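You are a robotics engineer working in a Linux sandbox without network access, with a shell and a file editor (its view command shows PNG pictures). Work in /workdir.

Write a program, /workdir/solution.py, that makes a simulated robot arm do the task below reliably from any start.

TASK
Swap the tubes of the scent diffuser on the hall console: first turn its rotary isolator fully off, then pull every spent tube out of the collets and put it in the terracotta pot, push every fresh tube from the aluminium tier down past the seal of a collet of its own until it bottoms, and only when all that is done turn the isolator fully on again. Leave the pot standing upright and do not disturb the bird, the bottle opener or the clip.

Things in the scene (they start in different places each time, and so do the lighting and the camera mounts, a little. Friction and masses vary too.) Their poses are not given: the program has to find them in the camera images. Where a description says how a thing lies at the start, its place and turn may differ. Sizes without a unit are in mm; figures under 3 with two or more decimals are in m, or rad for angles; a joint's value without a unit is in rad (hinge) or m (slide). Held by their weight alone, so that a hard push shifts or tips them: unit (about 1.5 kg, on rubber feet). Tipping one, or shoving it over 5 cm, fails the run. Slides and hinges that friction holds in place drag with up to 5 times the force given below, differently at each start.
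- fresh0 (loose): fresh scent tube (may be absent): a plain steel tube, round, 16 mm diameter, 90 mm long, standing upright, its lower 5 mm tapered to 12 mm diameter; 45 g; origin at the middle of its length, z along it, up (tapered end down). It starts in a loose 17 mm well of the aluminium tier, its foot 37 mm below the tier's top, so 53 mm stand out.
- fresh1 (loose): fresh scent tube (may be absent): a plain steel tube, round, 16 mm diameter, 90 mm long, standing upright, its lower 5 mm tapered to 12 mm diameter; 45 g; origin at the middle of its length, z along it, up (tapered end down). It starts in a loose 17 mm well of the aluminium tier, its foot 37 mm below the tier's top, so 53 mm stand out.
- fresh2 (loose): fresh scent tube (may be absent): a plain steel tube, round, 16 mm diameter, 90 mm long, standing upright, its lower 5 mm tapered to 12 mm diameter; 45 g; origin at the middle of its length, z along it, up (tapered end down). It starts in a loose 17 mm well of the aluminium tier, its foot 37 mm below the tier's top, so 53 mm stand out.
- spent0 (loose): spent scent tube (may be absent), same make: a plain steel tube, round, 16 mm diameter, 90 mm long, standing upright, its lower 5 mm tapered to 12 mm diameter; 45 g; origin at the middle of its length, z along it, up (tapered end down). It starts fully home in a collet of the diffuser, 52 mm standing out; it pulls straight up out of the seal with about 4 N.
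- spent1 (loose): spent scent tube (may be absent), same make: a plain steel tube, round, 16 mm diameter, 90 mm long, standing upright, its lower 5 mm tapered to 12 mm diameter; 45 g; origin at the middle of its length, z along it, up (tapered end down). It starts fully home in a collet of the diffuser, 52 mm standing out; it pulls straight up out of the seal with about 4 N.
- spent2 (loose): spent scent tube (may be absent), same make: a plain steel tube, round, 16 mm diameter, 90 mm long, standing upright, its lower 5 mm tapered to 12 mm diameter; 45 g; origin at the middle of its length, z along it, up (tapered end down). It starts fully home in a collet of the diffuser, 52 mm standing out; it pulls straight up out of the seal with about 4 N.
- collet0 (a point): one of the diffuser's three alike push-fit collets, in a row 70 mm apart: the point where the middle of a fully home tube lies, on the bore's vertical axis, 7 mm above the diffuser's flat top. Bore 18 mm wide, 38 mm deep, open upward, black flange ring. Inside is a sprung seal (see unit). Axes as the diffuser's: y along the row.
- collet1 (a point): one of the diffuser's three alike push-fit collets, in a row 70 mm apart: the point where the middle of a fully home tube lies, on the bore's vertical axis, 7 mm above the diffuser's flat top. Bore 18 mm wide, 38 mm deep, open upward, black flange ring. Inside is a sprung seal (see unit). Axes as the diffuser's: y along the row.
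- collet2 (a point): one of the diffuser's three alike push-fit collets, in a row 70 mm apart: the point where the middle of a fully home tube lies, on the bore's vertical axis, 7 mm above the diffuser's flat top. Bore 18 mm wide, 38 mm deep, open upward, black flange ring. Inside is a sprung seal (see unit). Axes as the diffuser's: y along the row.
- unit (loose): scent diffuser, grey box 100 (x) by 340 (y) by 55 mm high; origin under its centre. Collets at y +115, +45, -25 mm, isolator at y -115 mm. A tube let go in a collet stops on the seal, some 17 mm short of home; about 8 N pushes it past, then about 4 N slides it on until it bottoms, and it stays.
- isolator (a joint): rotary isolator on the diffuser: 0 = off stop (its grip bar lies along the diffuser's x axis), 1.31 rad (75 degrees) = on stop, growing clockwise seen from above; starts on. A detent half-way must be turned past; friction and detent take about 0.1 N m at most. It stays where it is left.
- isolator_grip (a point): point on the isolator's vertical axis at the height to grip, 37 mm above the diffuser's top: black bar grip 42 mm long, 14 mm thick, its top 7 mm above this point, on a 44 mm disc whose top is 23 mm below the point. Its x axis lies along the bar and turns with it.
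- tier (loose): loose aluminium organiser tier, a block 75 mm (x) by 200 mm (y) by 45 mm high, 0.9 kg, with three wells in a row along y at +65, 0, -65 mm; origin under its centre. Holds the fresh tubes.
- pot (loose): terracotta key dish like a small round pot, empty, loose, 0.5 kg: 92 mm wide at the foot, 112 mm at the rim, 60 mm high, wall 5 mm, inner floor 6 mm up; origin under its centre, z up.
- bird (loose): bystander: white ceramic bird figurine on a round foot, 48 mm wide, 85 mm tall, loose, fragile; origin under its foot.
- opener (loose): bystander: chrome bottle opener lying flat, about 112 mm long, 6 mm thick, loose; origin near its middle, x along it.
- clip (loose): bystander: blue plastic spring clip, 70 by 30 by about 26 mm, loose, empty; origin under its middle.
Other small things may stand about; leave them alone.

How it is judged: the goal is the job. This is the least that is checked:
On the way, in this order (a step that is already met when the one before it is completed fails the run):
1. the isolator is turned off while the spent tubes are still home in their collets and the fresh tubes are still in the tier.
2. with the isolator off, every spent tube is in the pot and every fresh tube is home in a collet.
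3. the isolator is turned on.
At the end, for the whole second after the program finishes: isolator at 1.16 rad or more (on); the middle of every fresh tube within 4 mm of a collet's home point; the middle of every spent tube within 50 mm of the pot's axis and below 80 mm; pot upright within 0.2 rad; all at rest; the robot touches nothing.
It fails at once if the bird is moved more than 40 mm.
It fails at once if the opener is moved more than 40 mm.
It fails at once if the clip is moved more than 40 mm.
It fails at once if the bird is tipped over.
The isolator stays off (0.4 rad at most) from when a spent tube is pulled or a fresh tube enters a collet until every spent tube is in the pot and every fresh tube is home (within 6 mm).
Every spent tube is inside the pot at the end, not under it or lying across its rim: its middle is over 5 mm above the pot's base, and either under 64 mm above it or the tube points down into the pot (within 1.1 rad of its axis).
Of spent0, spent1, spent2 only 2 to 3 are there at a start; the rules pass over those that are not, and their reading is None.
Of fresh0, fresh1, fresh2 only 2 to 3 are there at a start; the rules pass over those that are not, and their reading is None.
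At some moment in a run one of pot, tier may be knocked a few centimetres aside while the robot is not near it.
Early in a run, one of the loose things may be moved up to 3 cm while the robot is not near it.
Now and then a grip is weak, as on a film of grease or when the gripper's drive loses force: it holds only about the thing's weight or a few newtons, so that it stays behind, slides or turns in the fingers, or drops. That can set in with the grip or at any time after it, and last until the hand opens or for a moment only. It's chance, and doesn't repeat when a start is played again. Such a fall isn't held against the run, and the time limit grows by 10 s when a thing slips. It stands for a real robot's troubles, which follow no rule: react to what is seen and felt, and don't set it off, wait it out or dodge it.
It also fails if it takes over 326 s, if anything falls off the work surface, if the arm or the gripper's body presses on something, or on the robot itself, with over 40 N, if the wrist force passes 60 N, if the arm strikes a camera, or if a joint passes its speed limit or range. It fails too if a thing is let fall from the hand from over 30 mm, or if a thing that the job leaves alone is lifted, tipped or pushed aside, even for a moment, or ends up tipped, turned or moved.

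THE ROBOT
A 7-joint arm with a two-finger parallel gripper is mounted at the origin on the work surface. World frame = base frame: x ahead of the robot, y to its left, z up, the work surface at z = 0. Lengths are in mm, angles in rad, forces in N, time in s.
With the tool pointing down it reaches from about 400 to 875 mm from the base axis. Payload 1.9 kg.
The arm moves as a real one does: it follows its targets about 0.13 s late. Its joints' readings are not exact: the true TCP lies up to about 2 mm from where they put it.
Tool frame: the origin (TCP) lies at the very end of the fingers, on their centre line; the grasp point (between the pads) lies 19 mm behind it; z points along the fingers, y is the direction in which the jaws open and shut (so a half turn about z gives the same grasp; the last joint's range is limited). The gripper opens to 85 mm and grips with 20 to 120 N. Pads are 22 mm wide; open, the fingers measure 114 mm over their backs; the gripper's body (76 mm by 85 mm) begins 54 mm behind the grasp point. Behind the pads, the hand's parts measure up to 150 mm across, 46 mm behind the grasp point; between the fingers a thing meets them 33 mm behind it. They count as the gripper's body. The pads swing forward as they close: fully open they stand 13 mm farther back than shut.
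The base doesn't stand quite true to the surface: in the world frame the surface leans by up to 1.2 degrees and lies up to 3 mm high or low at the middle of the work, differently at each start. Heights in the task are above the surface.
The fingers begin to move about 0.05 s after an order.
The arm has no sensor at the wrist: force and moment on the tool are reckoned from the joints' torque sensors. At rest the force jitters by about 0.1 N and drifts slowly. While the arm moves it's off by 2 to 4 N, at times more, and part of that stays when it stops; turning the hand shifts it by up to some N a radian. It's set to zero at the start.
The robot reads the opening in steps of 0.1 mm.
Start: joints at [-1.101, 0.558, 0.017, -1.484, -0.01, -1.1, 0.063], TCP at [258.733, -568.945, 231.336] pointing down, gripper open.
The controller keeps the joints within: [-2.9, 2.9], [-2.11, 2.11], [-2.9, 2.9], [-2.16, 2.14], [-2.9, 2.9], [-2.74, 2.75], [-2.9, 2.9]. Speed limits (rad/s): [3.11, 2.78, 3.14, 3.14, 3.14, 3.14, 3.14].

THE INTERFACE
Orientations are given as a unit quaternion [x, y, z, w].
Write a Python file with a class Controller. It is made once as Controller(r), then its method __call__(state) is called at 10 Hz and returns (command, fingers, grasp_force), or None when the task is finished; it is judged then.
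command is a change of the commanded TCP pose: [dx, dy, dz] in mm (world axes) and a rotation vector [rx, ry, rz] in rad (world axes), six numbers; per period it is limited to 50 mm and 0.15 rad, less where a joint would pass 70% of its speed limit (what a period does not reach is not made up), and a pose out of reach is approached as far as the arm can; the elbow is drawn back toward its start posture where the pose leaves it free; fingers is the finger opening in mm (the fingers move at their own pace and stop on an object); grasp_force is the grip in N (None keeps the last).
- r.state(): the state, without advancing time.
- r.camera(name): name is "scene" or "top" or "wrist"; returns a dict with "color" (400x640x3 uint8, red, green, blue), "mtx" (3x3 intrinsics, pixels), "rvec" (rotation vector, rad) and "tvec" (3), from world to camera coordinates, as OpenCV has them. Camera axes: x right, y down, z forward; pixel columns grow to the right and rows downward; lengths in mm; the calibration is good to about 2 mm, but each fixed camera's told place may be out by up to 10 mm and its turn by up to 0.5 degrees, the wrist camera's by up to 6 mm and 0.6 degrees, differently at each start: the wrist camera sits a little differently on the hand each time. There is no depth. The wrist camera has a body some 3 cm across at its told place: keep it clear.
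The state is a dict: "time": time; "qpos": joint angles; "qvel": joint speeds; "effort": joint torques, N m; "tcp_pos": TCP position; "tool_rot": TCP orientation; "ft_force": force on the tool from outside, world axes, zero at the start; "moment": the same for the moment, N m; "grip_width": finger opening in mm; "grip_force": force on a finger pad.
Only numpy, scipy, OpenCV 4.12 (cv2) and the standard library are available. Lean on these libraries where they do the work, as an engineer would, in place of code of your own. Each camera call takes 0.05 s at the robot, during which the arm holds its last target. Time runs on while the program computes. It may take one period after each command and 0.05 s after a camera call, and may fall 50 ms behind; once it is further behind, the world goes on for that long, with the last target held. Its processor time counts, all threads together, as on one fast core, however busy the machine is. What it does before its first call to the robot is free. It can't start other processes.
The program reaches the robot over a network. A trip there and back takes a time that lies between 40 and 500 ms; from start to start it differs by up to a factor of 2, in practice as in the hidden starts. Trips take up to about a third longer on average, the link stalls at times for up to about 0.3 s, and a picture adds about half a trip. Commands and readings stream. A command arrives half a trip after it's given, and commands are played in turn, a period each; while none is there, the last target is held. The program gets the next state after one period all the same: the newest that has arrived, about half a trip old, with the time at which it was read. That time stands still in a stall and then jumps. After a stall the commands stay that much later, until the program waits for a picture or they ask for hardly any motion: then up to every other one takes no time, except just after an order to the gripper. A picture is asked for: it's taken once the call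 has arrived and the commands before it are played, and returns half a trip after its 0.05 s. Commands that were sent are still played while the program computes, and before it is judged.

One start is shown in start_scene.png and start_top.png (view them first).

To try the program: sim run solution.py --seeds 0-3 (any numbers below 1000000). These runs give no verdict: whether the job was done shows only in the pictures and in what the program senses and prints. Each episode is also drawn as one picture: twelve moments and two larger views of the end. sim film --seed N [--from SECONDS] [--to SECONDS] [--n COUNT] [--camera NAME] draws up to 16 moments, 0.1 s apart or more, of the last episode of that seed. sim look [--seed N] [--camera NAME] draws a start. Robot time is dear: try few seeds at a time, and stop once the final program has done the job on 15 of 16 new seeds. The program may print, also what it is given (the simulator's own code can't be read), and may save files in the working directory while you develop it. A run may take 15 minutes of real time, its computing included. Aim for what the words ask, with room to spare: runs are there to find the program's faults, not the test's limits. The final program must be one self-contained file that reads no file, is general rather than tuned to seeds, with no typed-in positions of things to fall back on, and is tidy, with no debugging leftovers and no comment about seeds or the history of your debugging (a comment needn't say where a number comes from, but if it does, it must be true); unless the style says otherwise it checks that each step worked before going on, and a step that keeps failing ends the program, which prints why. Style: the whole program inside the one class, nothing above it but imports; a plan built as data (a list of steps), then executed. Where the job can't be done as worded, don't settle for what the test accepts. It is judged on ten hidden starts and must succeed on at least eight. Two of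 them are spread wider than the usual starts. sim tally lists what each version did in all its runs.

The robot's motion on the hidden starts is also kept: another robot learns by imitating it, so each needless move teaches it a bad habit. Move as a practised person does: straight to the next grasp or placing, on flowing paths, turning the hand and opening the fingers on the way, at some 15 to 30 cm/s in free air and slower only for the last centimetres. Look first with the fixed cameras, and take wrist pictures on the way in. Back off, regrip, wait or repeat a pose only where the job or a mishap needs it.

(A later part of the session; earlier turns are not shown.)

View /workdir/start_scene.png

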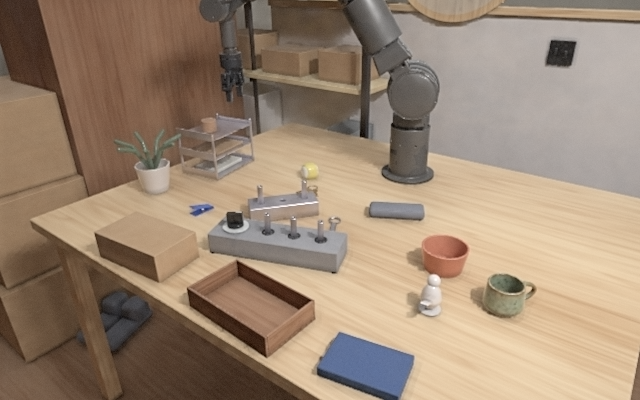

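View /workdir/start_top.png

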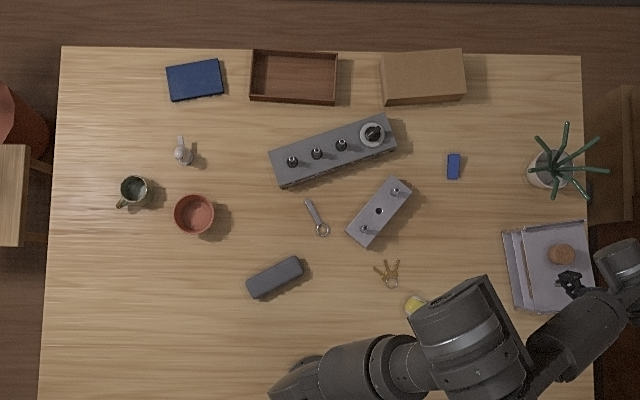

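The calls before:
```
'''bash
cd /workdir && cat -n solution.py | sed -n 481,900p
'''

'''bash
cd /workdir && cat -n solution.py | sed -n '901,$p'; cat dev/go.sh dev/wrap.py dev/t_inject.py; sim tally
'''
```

```text
   481	        if self.foot is not None and self.state["grip_width"] < 10:
   482	            self.foot, self.lost = None, self.state["tcp_pos"]
   483	            raise self.Mishap("the tube has slipped out of the fingers")
   484	
   485	    def release(self):
   486	        """Open the fingers; returns a wrist picture of what they let go."""
   487	        self.check_grip()
   488	        self.foot, self.fingers = None, self.OPEN
   489	        yield from self.wait(2)
   490	        view = self.picture("wrist")
   491	        if np.linalg.norm(view["tool_pos"] - self.pos) > 7:    # the arm fell short of a target
   492	            self.pos, self.rot = view["tool_pos"], Rotation.from_matrix(view["tool_rot"])
   493	        return view
   494	
   495	    # ---------------------------------------------------------------- the scene as estimated
   496	
   497	    def frame(self, name, x=None):
   498	        """Rotation matrix and origin of a thing."""
   499	        x = self.x if x is None else x
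   500	        px, py, dz, yaw = x[self.SLOT[name]:][:4]
   501	        lean = cv2.Rodrigues(np.array([x[7], -x[6], 0]))[0]
   502	        z = x[8] + x[6:8] @ ([px, py] - self.middle) + dz
   503	        return lean @ cv2.Rodrigues(np.array([0, 0, yaw]))[0], np.array([px, py, z])
   504	
   505	    def point(self, name, local):
   506	        rot, origin = self.frame(name)
   507	        return local @ rot.T + origin
   508	
   509	    def socket(self, name, i, z):
   510	        return self.point(name, [0, self.SOCKET_Y[name][i], z])
   511	
   512	    def outside(self, name, points):
   513	        """How far points are outside a thing's outline, seen from above."""
   514	        rot, origin = self.frame(name)
   515	        return self.past_outline(name, *np.moveaxis((points - origin) @ rot, -1, 0)[:2])
   516	
   517	    def past_outline(self, name, u, v):
   518	        a, b = np.array(self.SIZE[name]) / 2
   519	        return np.hypot(u, v) - a if name == "pot" else np.maximum(abs(u) - a, abs(v) - b)
   520	
   521	    def normal(self):
   522	        return self.frame("unit")[0][:, 2]
   523	
   524	    def height(self, point):
   525	        return (point - self.frame("unit")[1]) @ self.normal()
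   526	
   527	    def above(self, xy, z):
   528	        """The points at height z over the surface."""
   529	        return np.concatenate([xy, (self.x[8] + (xy - self.middle) @ self.x[6:8] + z)[..., None]], -1)
   530	
   531	    def work_yaw(self):
   532	        """The hand's yaw at the switched-off isolator; the tubes are handled at the same."""
   533	        return self.x[12] - self.unit_flip
   534	
   535	    def down(self, yaw=None, pitch=0.0):
   536	        """The tool square to the surface with its camera toward yaw, then pitched so that it points that way."""
   537	        yaw = self.work_yaw() if yaw is None else yaw
   538	        return Rotation.from_rotvec([self.x[7], -self.x[6], 0]) * Rotation.from_euler("yxz", [pitch, np.pi, yaw])
   539	
   540	    @staticmethod
   541	    def grid(*axes):
   542	        return np.stack(np.meshgrid(*axes, indexing="ij"), -1).astype(float)
   543	
   544	    @staticmethod
   545	    def turned(xy, yaw):
   546	        c, s = np.cos(yaw), np.sin(yaw)
   547	        return np.stack([c * xy[..., 0] - s * xy[..., 1], s * xy[..., 0] + c * xy[..., 1]], -1)
   548	
   549	    # ---------------------------------------------------------------- pictures
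   550	
   551	    def picture(self, camera):
   552	        """A picture with its camera's pose, and a mask of what the hand leaves free."""
   553	        view = dict(self.r.camera(camera), camera=camera)
   554	        view["width"] = self.r.state()["grip_width"]
   555	        view["rot"] = cv2.Rodrigues(np.asarray(view["rvec"], float))[0].T
   556	        view["pos"] = -view["rot"] @ view["tvec"]
   557	        view["free"] = np.full(view["color"].shape[:2], 255, np.uint8)
   558	        if camera == "wrist":
   559	            view["tool_rot"] = view["rot"] @ self.MOUNT_ROT.T
   560	            view["tool_pos"] = view["pos"] - view["tool_rot"] @ self.MOUNT_POS
   561	            half = view["width"] / 2
   562	            side = np.array([[11, half + 10, 1], [14, half + 18, -10], [18, half + 24, -34],
   563	                             [18, half + 38, -38], [30, 85, -85], [-30, 85, -100]])
   564	            outlines = [np.r_[side, side[::-1] * [1, -1, 1]]]
   565	            if self.foot is not None:
   566	                outlines.append([[0, -9, 0], [0, 9, 0], self.foot + [9, 9, 0], self.foot + [9, -9, 0]])
   567	            for outline in outlines:
   568	                cv2.fillPoly(view["free"], [np.int32(self.project(view, self.from_tool(view, outline)))], 0)
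   569	        return view
   570	
   571	    @staticmethod
   572	    def from_tool(view, points):
   573	        return points @ view["tool_rot"].T + view["tool_pos"]
   574	
   575	    def project(self, view, points, x=None):
   576	        x = self.x if x is None else x
   577	        rot, pos = view["rot"], view["pos"]
   578	        if view["camera"] == "wrist":
   579	            rot, pos = rot @ cv2.Rodrigues(x[3:6])[0], pos + view["tool_rot"] @ x[:3]
   580	        rays = (points - pos) @ (rot @ view["mtx"].T)
   581	        return rays[..., :2] / rays[..., 2:]
   582	
   583	    @staticmethod
   584	    def sample(image, pixels):
   585	        flat = pixels.reshape(len(pixels), -1, 2).astype(np.float32)
   586	        values = cv2.remap(image, flat, None, cv2.INTER_LINEAR)
   587	        return values.reshape(pixels.shape[:-1] + image.shape[2:]).astype(np.float32)
   588	
   589	    def colors(self, view, points):
   590	        return self.sample(view["color"], self.project(view, points))
   591	
   592	    def visible(self, view, points):
   593	        return self.sample(view["free"], self.project(view, points)) > 254
   594	
   595	    def brightness(self, view, points):
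   596	        return np.log(self.colors(view, points).mean(-1) + 6)
   597	
   598	    @staticmethod
   599	    def warmth(color):
   600	        return (color[..., 0] - color[..., 2]) / (color.sum(-1) + 12)
   601	
   602	    @staticmethod
   603	    def redness(color):
   604	        return (color[..., 0] - np.maximum(color[..., 1], color[..., 2])) / (color.sum(-1) + 12)
   605	
   606	    def greyness(self, view, color):
   607	        """From 0 for the wooden surface to 1 for anything grey."""
   608	        wood = np.percentile(self.warmth(np.float32(view["color"][::8, ::8])), 65)
   609	        return np.clip((0.65 * wood - abs(self.warmth(color))) / (0.25 * wood), 0, 1)
   610	
   611	    # ---------------------------------------------------------------- finding the diffuser, tier and pot
   612	
   613	    def locate(self, view, name, reach, swing):
   614	        """Update a thing's pose from a wrist picture; true if it was found."""
   615	        k = self.SLOT[name]
   616	        turns = self.x[k + 3] + np.arange(-swing, swing + 0.01, 0.04)
   617	        _, xy, yaw = self.search(view, name, self.x[k:k + 2], (reach, reach), turns, 3)
   618	        return self.fit(view, name, np.r_[xy, yaw])
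   619	
   620	    def search(self, view, name, centre, reach, turns, step):
   621	        """Best (score, xy, yaw) for a thing's outline within reach of centre, in a plan view of its top."""
   622	        n = int((np.hypot(*self.SIZE[name]) / 2 + 18) / step)
   623	        xy = centre + step * self.grid(*(np.arange(-n - r // step, n + r // step + 1) for r in reach))
   624	        points = self.above(xy, self.TOP[name])
   625	        color = self.colors(view, points)
   626	        if name == "pot":
   627	            wood = np.median(self.redness(np.float32(view["color"][::8, ::8])))
   628	            mask, turns = np.clip((self.redness(color) - wood - 0.025) / 0.04, 0, 1), [0]
   629	        else:
   630	            mask = self.greyness(view, color)
   631	        if name == "tier":
   632	            mask[self.outside("unit", points) < 5] = 0
   633	        mask = np.float32((2 * mask - 1) * self.visible(view, points))
   634	        offsets = step * self.grid(*[np.arange(-n, n + 1)] * 2)
   635	        best = (-np.inf,)
   636	        for yaw in turns:
   637	            out = self.past_outline(name, *np.moveaxis(self.turned(offsets, -yaw), -1, 0))
   638	            kernel = np.float32(np.clip(-out / step, -1, 1) * (abs(out + 6) < 22))
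   639	            _, score, _, (j, i) = cv2.minMaxLoc(cv2.matchTemplate(mask, kernel / abs(kernel).sum(), cv2.TM_CCORR))
   640	            best = max(best, (score, tuple(xy[i + n, j + n]), yaw))
   641	        return best
   642	
   643	    @staticmethod
   644	    def circle(centre, radius, count, kind=0, weight=0):
   645	        """Edge points as rows: place, outward direction, tangent, kind of edge, weight."""
   646	        a = np.arange(count) * 2 * np.pi / count
   647	        out = np.c_[np.cos(a), np.sin(a), 0 * a]
   648	        return np.c_[centre + radius * out, out, np.cross([0, 0, 1], out), np.tile([kind, weight], (count, 1))]
   649	
   650	    @staticmethod
   651	    def line(a, b, out, count, kind, weight):
   652	        along = np.subtract(b, a) / np.linalg.norm(np.subtract(b, a))
   653	        return np.c_[np.linspace(a, b, count), np.tile(np.r_[out, along, kind, weight], (count, 1))]
   654	
   655	    def edges(self, name):
   656	        (a, b), z = np.array(self.SIZE[name]) / 2, self.TOP[name]
   657	        if name == "pot":
   658	            return self.circle([0, 0, z], a, 60, self.RED, 0.2)
   659	        parts, weight = [], 0.1 if name == "unit" else 0.03
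   660	        for s in (1, -1):
   661	            parts += [self.line([s * a, 4 - b, z], [s * a, b - 4, z], [s, 0, 0], 36, self.GREY, weight),
   662	                      self.line([4 - a, s * b, z], [a - 4, s * b, z], [0, s, 0], 18, self.GREY, 2 * weight)]
   663	        if name == "unit":
   664	            parts += [self.circle([0, y, z + 1], 16.25, 32, self.DARK, 1) for y in self.SOCKET_Y[name]]
   665	            parts += [self.circle([0, self.ISOLATOR_Y, z + 5], 33.75, 48, self.BRIGHT, 1)]
   666	        return np.vstack(parts)
   667	
   668	    def pad_edges(self, width):
   669	        """The pads' outline in the tool frame; they swing back on their links as they open."""
   670	        z, x, parts = np.sqrt(57.5 ** 2 - (width / 2 - 5.7) ** 2) - 57.2, 9.85, []
   671	        for s in (1, -1):
   672	            y = s * (width / 2 + 0.2)
   673	            parts += [self.line([2 - x, y, z], [x - 2, y, z], [0, 0, 1], 12, self.DARK, 0.5),
   674	                      self.line([-x, y, z - 2], [-x, y, z - 22], [-1, 0, 0], 12, self.DARK, 0.5),
   675	                      self.line([x, y + s, z], [x, y + 6 * s, z], [0, 0, 1], 8, self.DARK, 0.5)]
   676	        return np.vstack(parts)
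   677	
   678	    def find_edges(self, view, pixels, normals, kind, reach):
   679	        """Offset in pixels along each normal to the best edge of its kind, and that edge's contrast."""
   680	        s = np.arange(-reach - 2, reach + 2.1, 0.5)
   681	        ray = pixels[:, None] + s[:, None] * normals[:, None]
   682	        beside = (normals[:, ::-1] * [1, -1])[:, None]
   683	        color = sum(self.sample(view["color"], ray + k * beside) for k in (-1, 0, 1)) / 3
   684	        light = color.mean(-1) + 8
   685	        tint = 4 * np.where(kind[:, None] == self.RED, -self.redness(color), self.warmth(color))
   686	        d_light = (light[:, 5:-3] - light[:, 3:-5]) / light[:, 3:-3].mean(1, keepdims=True)
   687	        d_tint = np.hypot(d_light, tint[:, 5:-3] - tint[:, 3:-5]) * np.clip((tint[:, 8:] - tint[:, :-8]) / 0.12, 0, 1)
   688	        contrast, s = np.choose(kind[:, None], [d_light, -d_light, d_tint, d_tint]), s[4:-4]
   689	        k = (contrast * np.exp(-0.5 * (s / reach) ** 2))[:, 1:-1].argmax(1) + 1
   690	        a, b, c = (contrast[np.arange(len(k)), k + d] for d in (-1, 0, 1))
   691	        return s[k] + np.clip(0.25 * (a - c) / np.minimum(a - 2 * b + c, -1e-6), -0.5, 0.5), b
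   692	
   693	    def fit(self, view, name, guess=None):
   694	        """Kalman update of x from the edges of a thing and of the open pads; true if enough of them match."""
   695	        pads = self.pad_edges(view["width"])
   696	        model = np.r_[pads, self.edges(name)] if name else pads
   697	        on_thing = np.arange(len(model)) >= len(pads)
   698	        pads_steady = name is None or abs(view["width"] - self.OPEN) < 0.5
   699	
   700	        def pixels(x, shift=0.0):
   701	            points = model[:, :3] + shift
   702	            rot, origin = self.frame(name or "unit", x)
   703	            points = np.r_[self.from_tool(view, points[~on_thing]), points[on_thing] @ rot.T + origin]
   704	            return self.project(view, points, x)
   705	
   706	        # The thing may have been moved (loose); if it has not, its old pose helps to fix the camera (tight).
   707	        x, loose, tight = self.x.copy(), self.cov.copy(), self.cov.copy()
   708	        if name:
   709	            place = self.SLOT[name] + np.array([0, 1, 3])
   710	            x[place] = guess
   711	            loose[place, place] += np.array([30, 30, 0.3]) ** 2
   712	            tight[place, place] += np.array([0.7, 0.7, 0.003]) ** 2
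   713	        prior = np.linalg.inv(loose)
   714	        for reach in (8, 5, 3, 2) if name else (16, 12, 8, 5, 3, 2):
   715	            at = pixels(x)
   716	            normals = (pixels(x, 0.1 * model[:, 6:9]) - at)[:, ::-1] * [1, -1]
   717	            normals *= np.sign(((pixels(x, 0.1 * model[:, 3:6]) - at) * normals).sum(1, keepdims=True))
   718	            normals /= np.linalg.norm(normals, axis=1, keepdims=True) + 1e-12
   719	            offset, contrast = self.find_edges(view, at, normals, model[:, 9].astype(int), reach)
   720	            seen = np.where(on_thing, self.sample(view["free"], at) > 254, pads_steady)
   721	            trust = model[:, 10] * (seen & (contrast > 0.04))
   722	            jac = np.array([((pixels(x + 1e-4 * e) - at) * normals).sum(1) * 1e4 for e in np.eye(len(x))]).T
   723	            if name == "pot":    # its faceted rim is too rough to tell more than where it stands
   724	                jac[:, np.delete(np.arange(len(x)), place)] = 0
   725	            change, scale = x - self.x, max(reach / 5, 0.4)
   726	            error = offset + jac @ change
   727	            for _ in range(5):
   728	                weight = trust / (1 + ((error - jac @ change) / scale) ** 2) / (1.5 * scale) ** 2
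   729	                info, pull = jac.T @ (weight[:, None] * jac), jac.T @ (weight * error)
   730	                change = np.linalg.solve(prior + info, pull)
   731	            x = self.x + change
   732	        matches = ((abs(error - jac @ change) < 1.5) & (trust > 0))[seen & (on_thing == bool(name))]
   733	        self.share = matches.mean() if len(matches) else 0
   734	        if matches.sum() < max(0.4 * len(matches), 15):
   735	            return False
   736	        if name and np.abs(change[place] * [1, 1, 100]).max() < 1.5:
   737	            prior = np.linalg.inv(tight)
   738	        self.cov = np.linalg.inv(prior + info)
   739	        self.x = self.x + self.cov @ pull
   740	        return True
   741	
   742	    # ---------------------------------------------------------------- reading the tubes and the isolator
   743	
   744	    def in_view(self, view, top):
   745	        """Whether a tube's top at this place would show past the hand."""
   746	        return self.visible(view, top + self.circle([0, 0, 0], 6, 8)[:, :3]).all()
   747	
   748	    def best_top(self, view, places):
   749	        """The place that looks most like a tube's top, a bright rim round a dark bore; None if none does."""
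   750	        rings = np.array([self.circle([0, 0, 0], radius, 16)[:, :3] for radius in (3.2, 5.9)])
   751	        light = self.brightness(view, places[:, None, None] + rings)
   752	        scores = np.sort(light[:, 1] - light[:, 0], axis=1)[:, :9].mean(1)
   753	        self.top_score = scores.max()
   754	        good = scores > max(0.85 * scores.max(), 0.14)
   755	        return places[good].mean(0) if good.any() else None
   756	
   757	    def top_near(self, view, place, reach, rises=(0,)):
   758	        around = np.arange(-reach, reach + 0.1, 0.5)
   759	        return self.best_top(view, place + self.grid(around, around, rises).reshape(-1, 3))
   760	
   761	    def measure_slide(self, view):
   762	        """Allow for the held tube having slid along itself."""
   763	        tops = self.grid([0], [-1, -0.5, 0, 0.5, 1], np.arange(-52, 0, 0.5)).reshape(-1, 3)
   764	        top = self.best_top(view, self.from_tool(view, tops))
   765	        if top is not None:
   766	            foot = ((top - view["tool_pos"]) @ view["tool_rot"])[2] + self.TUBE
   767	            self.slide = foot - self.foot[2]
   768	            if abs(foot - self.foot[2]) > 4:
   769	                self.foot[2] = foot
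   770	
   771	    def pot_spot(self, view):
   772	        """Where to stand the next tube, from the pot's axis: on bare floor, the fingers clear of the other tubes."""
   773	        local = self.grid(np.arange(-26, 27, 6.5), np.arange(-26, 27, 6.5), [0]).reshape(-1, 3)
   774	        local = local[np.linalg.norm(local, axis=1) < 27]
   775	        spots = self.down().apply(local)
   776	        cost = 0.02 * local[:, 0] + 0.03 * abs(local[:, 1])
   777	        for other in self.in_pot:
   778	            apart = abs(local - self.down().inv().apply(other))[:, :2] / [25, 46]
   779	            cost += 6 * np.maximum(1 - apart.max(1), 0)
   780	        column = np.vstack([self.circle([0, 0, z], 6, 6)[:, :3] for z in (8, 20, 35, 50)])
   781	        points = self.point("pot", column) + spots[:, None]
   782	        redness = self.redness(self.colors(view, points))
   783	        cost += 5 * np.mean((redness < 0.6 * np.percentile(redness, 80)) & self.visible(view, points), axis=1)
   784	        return spots[cost.argmin()]
   785	
   786	    def bar_angle(self, view):
   787	        """The isolator's angle, from the white stripe on its bar."""
   788	        angles = np.arange(-0.2, self.ON + 0.2, 0.015)
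   789	        stripe = self.grid(np.linspace(-17, -5, 9), [0, -2.2, 2.2])
   790	        stripes = stripe + self.grid([0], np.arange(-3, 3.1, 0.25)).reshape(-1, 1, 1, 2)
   791	        xy = self.turned(stripes, -angles[:, None, None, None]) + [0, self.ISOLATOR_Y]
   792	        light = self.brightness(view, self.point("unit", np.insert(xy, 2, 99, axis=-1)))
   793	        scores = (light[..., 0] - light[..., 1:].max(-1)).mean(-1).max(1)
   794	        self.top_score = scores.max()
   795	        if scores.max() < 0.25:
   796	            raise self.Mishap("the stripe on the isolator cannot be seen")
   797	        return angles[scores > 0.95 * scores.max()].mean()
   798	
   799	    # ---------------------------------------------------------------- finding a fallen tube
   800	
   801	    def best_bar(self, mask, xy, turns):
   802	        """Best (score, xy, yaw) for the outline of a lying tube in a plan-view mask."""
   803	        step = xy[1, 0, 0] - xy[0, 0, 0]
   804	        n = int(60 / step)
   805	        offsets = step * self.grid(*[np.arange(-n, n + 1)] * 2)
   806	        best = (-np.inf,)
   807	        for yaw in turns:
   808	            out = (abs(self.turned(offsets, -yaw)) - [self.TUBE / 2, self.RADIUS]).max(-1)
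   809	            inner, rim = np.clip(0.5 - out / step, 0, 1), (out > 2) & (out < 14)
   810	            kernel = np.float32(inner / inner.sum() - rim / rim.sum())
   811	            _, score, _, (j, i) = cv2.minMaxLoc(cv2.matchTemplate(np.float32(mask), kernel, cv2.TM_CCORR))
   812	            best = max(best, (score, tuple(xy[i + n, j + n]), yaw))
   813	        return best
   814	
   815	    def steel(self, view, points, on_grey):
   816	        """How much each cell of a plan view looks like a tube: on wood by its tint, on a grey thing by its shading."""
   817	        color, step = self.colors(view, points), points[1, 0, 0] - points[0, 0, 0]
   818	        wood = np.percentile(self.warmth(np.float32(view["color"][::8, ::8])), 65)
   819	        grey = np.clip((0.9 * wood - abs(self.warmth(color))) / (0.5 * wood), 0, 1)
   820	        light = np.log(color.mean(-1) + 10)
   821	        shading = cv2.GaussianBlur(abs(light - cv2.GaussianBlur(light, (0, 0), 3 / step)), (0, 0), 2 / step)
   822	        shading = np.clip((shading - 0.02) / 0.1, 0, 1)
   823	        own = (abs(self.outside("unit", points)) < 5) | (abs(self.outside("tier", points)) < 5)
   824	        for y, radius in (self.ISOLATOR_Y, 45), *((y, 20) for y in self.SOCKET_Y["unit"]):
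   825	            own |= np.linalg.norm(points - self.point("unit", [0, y, self.TOP["unit"]]), axis=-1) < radius
   826	        shading[own] = np.minimum(shading[own], 0.3)    # the things' own edges
   827	        return grey * np.where(on_grey, shading, 1) * self.visible(view, points)
   828	
   829	    def new_bars(self, now, before):
   830	        """Middle and yaw of up to three tube-like things that the top camera shows now but not at the start."""
   831	        xy = self.lost[:2] + 3 * self.grid(*[np.arange(-125, 126)] * 2)
   832	        level = np.zeros(xy.shape[:2])
   833	        for name in ("unit", "tier"):
   834	            level[self.outside(name, self.above(xy, level)) < 0] = self.TOP[name]
   835	        points = self.above(xy, level + self.RADIUS)
   836	        mask = np.maximum(self.steel(now, points, level > 0) - self.steel(before, points, level > 0), 0)
   837	        for name in ("unit", "tier"):    # slivers left where these have shifted
   838	            mask[abs(self.outside(name, points) - 7) < 7] *= 0.5
   839	        mask[(self.outside("pot", points) < -8) | (np.linalg.norm(xy, axis=-1) < self.NEAREST - 60)] = 0
   840	        bars = []
   841	        for _ in range(3):
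   842	            score, middle, yaw = self.best_bar(mask, xy, np.arange(0, np.pi, 0.13))
   843	            if score < 0.25:
   844	                break
   845	            distance = np.linalg.norm(xy - middle, axis=-1)
   846	            z = level.flat[distance.argmin()] + self.RADIUS
   847	            bearing = np.arctan2(middle[1], middle[0])
   848	            bars.append((self.above(np.array(middle), z), bearing + (yaw - bearing + np.pi / 2) % np.pi - np.pi / 2))
   849	            mask[(abs(self.turned(xy - middle, -yaw)) < [60, 14]).all(-1)] = 0
   850	        return bars
   851	
   852	    def lying_tube(self, view, middle, yaw):
   853	        """Middle and yaw of the tube that lies about here and whether its foot lies that way, or None."""
   854	        z = self.height(middle)
   855	        xy = middle[:2] + self.grid(*[np.arange(-87, 88)] * 2)
   856	        mask = self.steel(view, self.above(xy, z), z > 30)
   857	        score, middle, yaw = self.best_bar(mask, xy, yaw + np.arange(-0.24, 0.25, 0.02))
   858	        self.top_score = score
   859	        if score < 0.4:
   860	            return None
   861	
   862	        def patch(along, across):
   863	            return self.colors(view, self.above(middle + self.turned(self.grid(along, across), yaw), z))
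   864	
   865	        if z > 30:
   866	            return self.above(np.array(middle), z), yaw, None
   867	        # Toward the foot, the shading across the tube changes already some way short of the tip.
   868	        along, across, tips, tapers = np.arange(25, 56, 0.25), np.arange(-7.5, 7.6, 0.5), [], []
   869	        for s in (1, -1):
   870	            color = patch(s * along, across)
   871	            warmth = self.warmth(color[:, abs(across) < 3]).mean(1)
   872	            tip = 40 + np.argmax(warmth[40:] > warmth[:40].mean() + 0.04)
   873	            tips.append(along[tip])
   874	            light = np.log(color.mean(-1) + 10)
   875	            tapers.append(abs(light[tip - 18:tip - 10].mean(0) - light[tip - 38:tip - 28].mean(0)).mean())
   876	        self.widths = tapers, sum(tips)
   877	        beside = self.greyness(view, patch(np.arange(-30, 31), np.r_[-19:-11, 12:20])).reshape(-1, 2, 8).mean((0, 2))
   878	        if abs(sum(tips) - self.TUBE - 2) > 7 or beside.max() > 0.6:    # the bottle opener, or a grey thing's edge
   879	            return None
   880	        middle = middle + self.turned(np.array([(tips[0] - tips[1]) / 2, 0]), yaw)
   881	        return self.above(middle, z), yaw, tapers[0] > tapers[1]
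   882	
   883	    def clutter(self, view, xy):
   884	        """Where a picture shows anything but the wooden surface."""
   885	        def tint(color):
   886	            return color / (color.sum(-1, keepdims=True) + 6)
   887	
   888	        colors = np.float32(view["color"][::8, ::8][view["free"][::8, ::8] > 0])
   889	        wood = np.median(colors[self.warmth(colors) > np.percentile(self.warmth(colors), 30)], axis=0)
   890	        color = self.colors(view, self.above(xy, self.RADIUS))
   891	        return (abs(tint(color) - tint(wood)).sum(-1) > 0.06) | (color.sum(-1) < 0.4 * wood.sum())
   892	
   893	    def crowding(self, view, middle, yaw, offset):
   894	        """How much stands where the hand would take a lying tube this far from its middle; from 1 on it cannot."""
   895	        level, blocked = self.height(middle) - self.RADIUS, False
   896	        posts = [(self.socket(name, i, 0), 10) for name in self.sockets for i in range(3)
   897	                 if self.sockets[name][i] != "empty"] + [(self.point("unit", [0, self.ISOLATOR_Y, 0]), 23)]
   898	        # The hand in three tiers: how high each begins, and its half length and half width.
   899	        for rise, length, width in (3, 13, 22), (12, 15, 29), (36, 22, 42):
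   900	            local = self.grid(np.linspace(-length, length, 7) + offset, np.linspace(-width, width, 15))
```

```text
   901	            points = self.above(middle[:2] + self.turned(local, yaw), level)
   902	            blocked |= any(self.TOP[name] > level + rise and self.outside(name, points).min() < 1 for name in self.SIZE)
   903	            blocked |= any(np.linalg.norm((points - post)[..., :2], axis=-1).min() < radius for post, radius in posts)
   904	        if blocked or level > 20:
   905	            return float(blocked)
   906	        local = self.grid(np.arange(-14, 15, 2) + offset, np.r_[-42:-12:2, 14:43:2])
   907	        clutter = self.clutter(view, middle[:2] + self.turned(local, yaw))
   908	        under_fingertips = clutter[abs(local[..., 1]) <= 22].mean()
   909	        return 0.0 if clutter.mean() < 0.02 else 0.5 * clutter.mean() + 3 * under_fingertips
   910	
   911	    def open_place(self, overhead, middle, yaw):
   912	        """The nearest place and yaw with room and reach for a leaning hand; the tube's own if they will do."""
   913	        radius, bearing, turn = self.grid(np.arange(470, 661, 20), np.arange(-0.9, 0.91, 0.05),
   914	                                          np.pi / 2 + np.arange(-0.6, 0.61, 0.2)).reshape(-1, 3).T
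   915	        turn = bearing + turn
   916	        turn += np.pi * np.round((yaw - turn) / np.pi)
   917	        places = np.r_[[middle[:2]], radius[:, None] * np.c_[np.cos(bearing), np.sin(bearing)]]
   918	        turn = np.r_[yaw, turn]
   919	        local = self.grid(np.arange(-165, 166, 11), np.arange(-66, 67, 11)).reshape(-1, 2)
   920	        xy = places[:, None] + self.turned(local, turn[:, None])
   921	        tube = (abs(self.turned(xy - middle[:2], -yaw)) < [60, 20]).all(-1) & (self.height(middle) < 30)
   922	        weight = np.where((abs(local) < [110, 50]).all(1), 100, 5)
   923	        wrists = np.linalg.norm(places[:, None] + self.turned(np.array([[245, 0], [-245, 0]]), turn[:, None]), axis=-1)
   924	        cost = ((self.clutter(overhead, xy) & ~tube) @ weight + 1e4 * ((wrists < 460) | (wrists > 830)).any(1)
   925	                + 0.05 * np.linalg.norm(places - middle[:2], axis=1) + 12 * (np.arange(len(places)) > 0))
   926	        best = cost.argmin()
   927	        return (self.above(places[best], self.RADIUS), turn[best]) if best else (middle, yaw)
#!/bin/bash
cd /workdir; cat solution.py dev/wrap.py $2 > dev/logged.py; sim run dev/logged.py --seeds $1

import pickle as _pk
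_Base = Controller
class Controller(_Base):
    def __init__(s, r):
        super().__init__(r); s._views=[]; s._id=None; s._f=None; np.set_printoptions(suppress=True,linewidth=200)
    def picture(s, camera):
        v=super().picture(camera)
        if s._id is None: s._id=int(v['color'].sum()%1000000); print('id',s._id); s._f=open('/workdir/data/run_%d.pkl'%s._id,'wb')
        s._views.append(0); _pk.dump(('view',(s.r.state()['time'],v,s.x.copy(),s.middle)),s._f); return v
    def fit(s, view, name, *a, **k):
        o=super().fit(view,name,*a,**k)
        j=s.SLOT.get(name,0)
        print('%.1f #%d'%(s.state['time'],len(s._views)-1),name,'%.2f'%s.share,np.round(s.x[j:j+4],2),np.round(s.x[3:8]*1000),np.round(s.x[8],1)); return o
    def top_near(s,view,place,*a):
        o=super().top_near(view,place,*a); print('   #%d top'%(len(s._views)-1),a[0],None if o is None else np.round(o-place,1),round(float(s.top_score),2)); return o
    def measure_slide(s,view):
        s.slide=np.nan; super().measure_slide(view); print('   slide %.1f %.2f'%(s.slide,s.top_score))
    def pot_spot(s,view):
        o=super().pot_spot(view); print('   spot',np.round(s.down().inv().apply(o))); return o
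    def bar_angle(s,view):
        o=super().bar_angle(view); print('   bar %.3f %.2f'%(o,s.top_score)); return o
    def new_bars(s,*a):
        o=super().new_bars(*a); print('   #%d bars'%(len(s._views)-1),[(m.round(),round(y,2)) for m,y in o]); return o
    def lying_tube(s,*a):
        s.widths=None; o=super().lying_tube(*a); print('   #%d lying'%(len(s._views)-1),o,round(s.top_score,2),s.widths); return o
    def open_place(s,*a):
        o=super().open_place(*a); print('   open',o); return o
    def __call__(s, st):
        o=super().__call__(st)
        g=s.script; names=[]
        while g is not None and hasattr(g,'gi_code'): names.append(g.gi_code.co_name); g=g.gi_yieldfrom
        _pk.dump(('log',(st,s.pos.copy(),s.rot.as_quat(),s.fingers,'/'.join(names[1:]),None if o is None else o[0])),s._f); s._f.flush()
        return o
_B2=Controller
class Controller(_B2):
    todo={'unit':110,'tier':150}; n=0
    def __call__(s,st):
        o=super().__call__(st)
        if o is None: return o
        if s.foot is not None and s.stands and s.lost is None:
            name,f=s.stands[0]
            if name in s.todo and np.hypot(*(s.pos-s.point(name,f))[:2])>s.todo[name]:
                s.todo={k:v for k,v in s.todo.items() if k!=name}; s.n=2; print('DROP',st['time'])
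        if s.n: s.n-=1; return o[0],22,o[2]
        return o
    def crowding(s,*a):
        o=super().crowding(*a); print('   crowd',a[-1],round(o,2)); return o
version 1, dev/probe0.py: 24 runs, on seeds 0-23; peak wrist force 0 N, highest fall 0 mm, largest shift of a thing to be left alone 0 mm
version 2, dev/probe1.py: 2 runs, on seeds 0-1; peak wrist force 2 N, highest fall 0 mm, largest shift of a thing to be left alone 0 mm
version 3, dev/logged.py: 1 runs, on seeds 1; peak wrist force 62 N, highest fall 0 mm, largest shift of a thing to be left alone 6 mm
version 4, dev/logged.py: 1 runs, on seeds 2; peak wrist force 1 N, highest fall 0 mm, largest shift of a thing to be left alone 0 mm
version 5, dev/logged.py: 1 runs, on seeds 2; peak wrist force 1 N, highest fall 0 mm, largest shift of a thing to be left alone 0 mm
version 6, dev/logged.py: 1 runs, on seeds 1; peak wrist force 42 N, highest fall 0 mm, largest shift of a thing to be left alone 58 mm
version 7, dev/logged.py: 1 runs, on seeds 3; peak wrist force 1 N, highest fall 0 mm, largest shift of a thing to be left alone 0 mm
version 8, dev/logged.py: 3 runs, on seeds 2-4; peak wrist force 40 N, highest fall 2 mm, largest shift of a thing to be left alone 61 mm
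version 9, dev/logged.py: 2 runs, on seeds 5-6; peak wrist force 40 N, highest fall 77 mm, largest shift of a thing to be left alone 8 mm
version 10, dev/logged.py: 1 runs, on seeds 7; peak wrist force 61 N, highest fall 112 mm, largest shift of a thing to be left alone 1 mm
version 11, dev/logged.py: 2 runs, on seeds 8-9; peak wrist force 46 N, highest fall 113 mm, largest shift of a thing to be left alone 55 mm
The program as it stands hasn't run.
```

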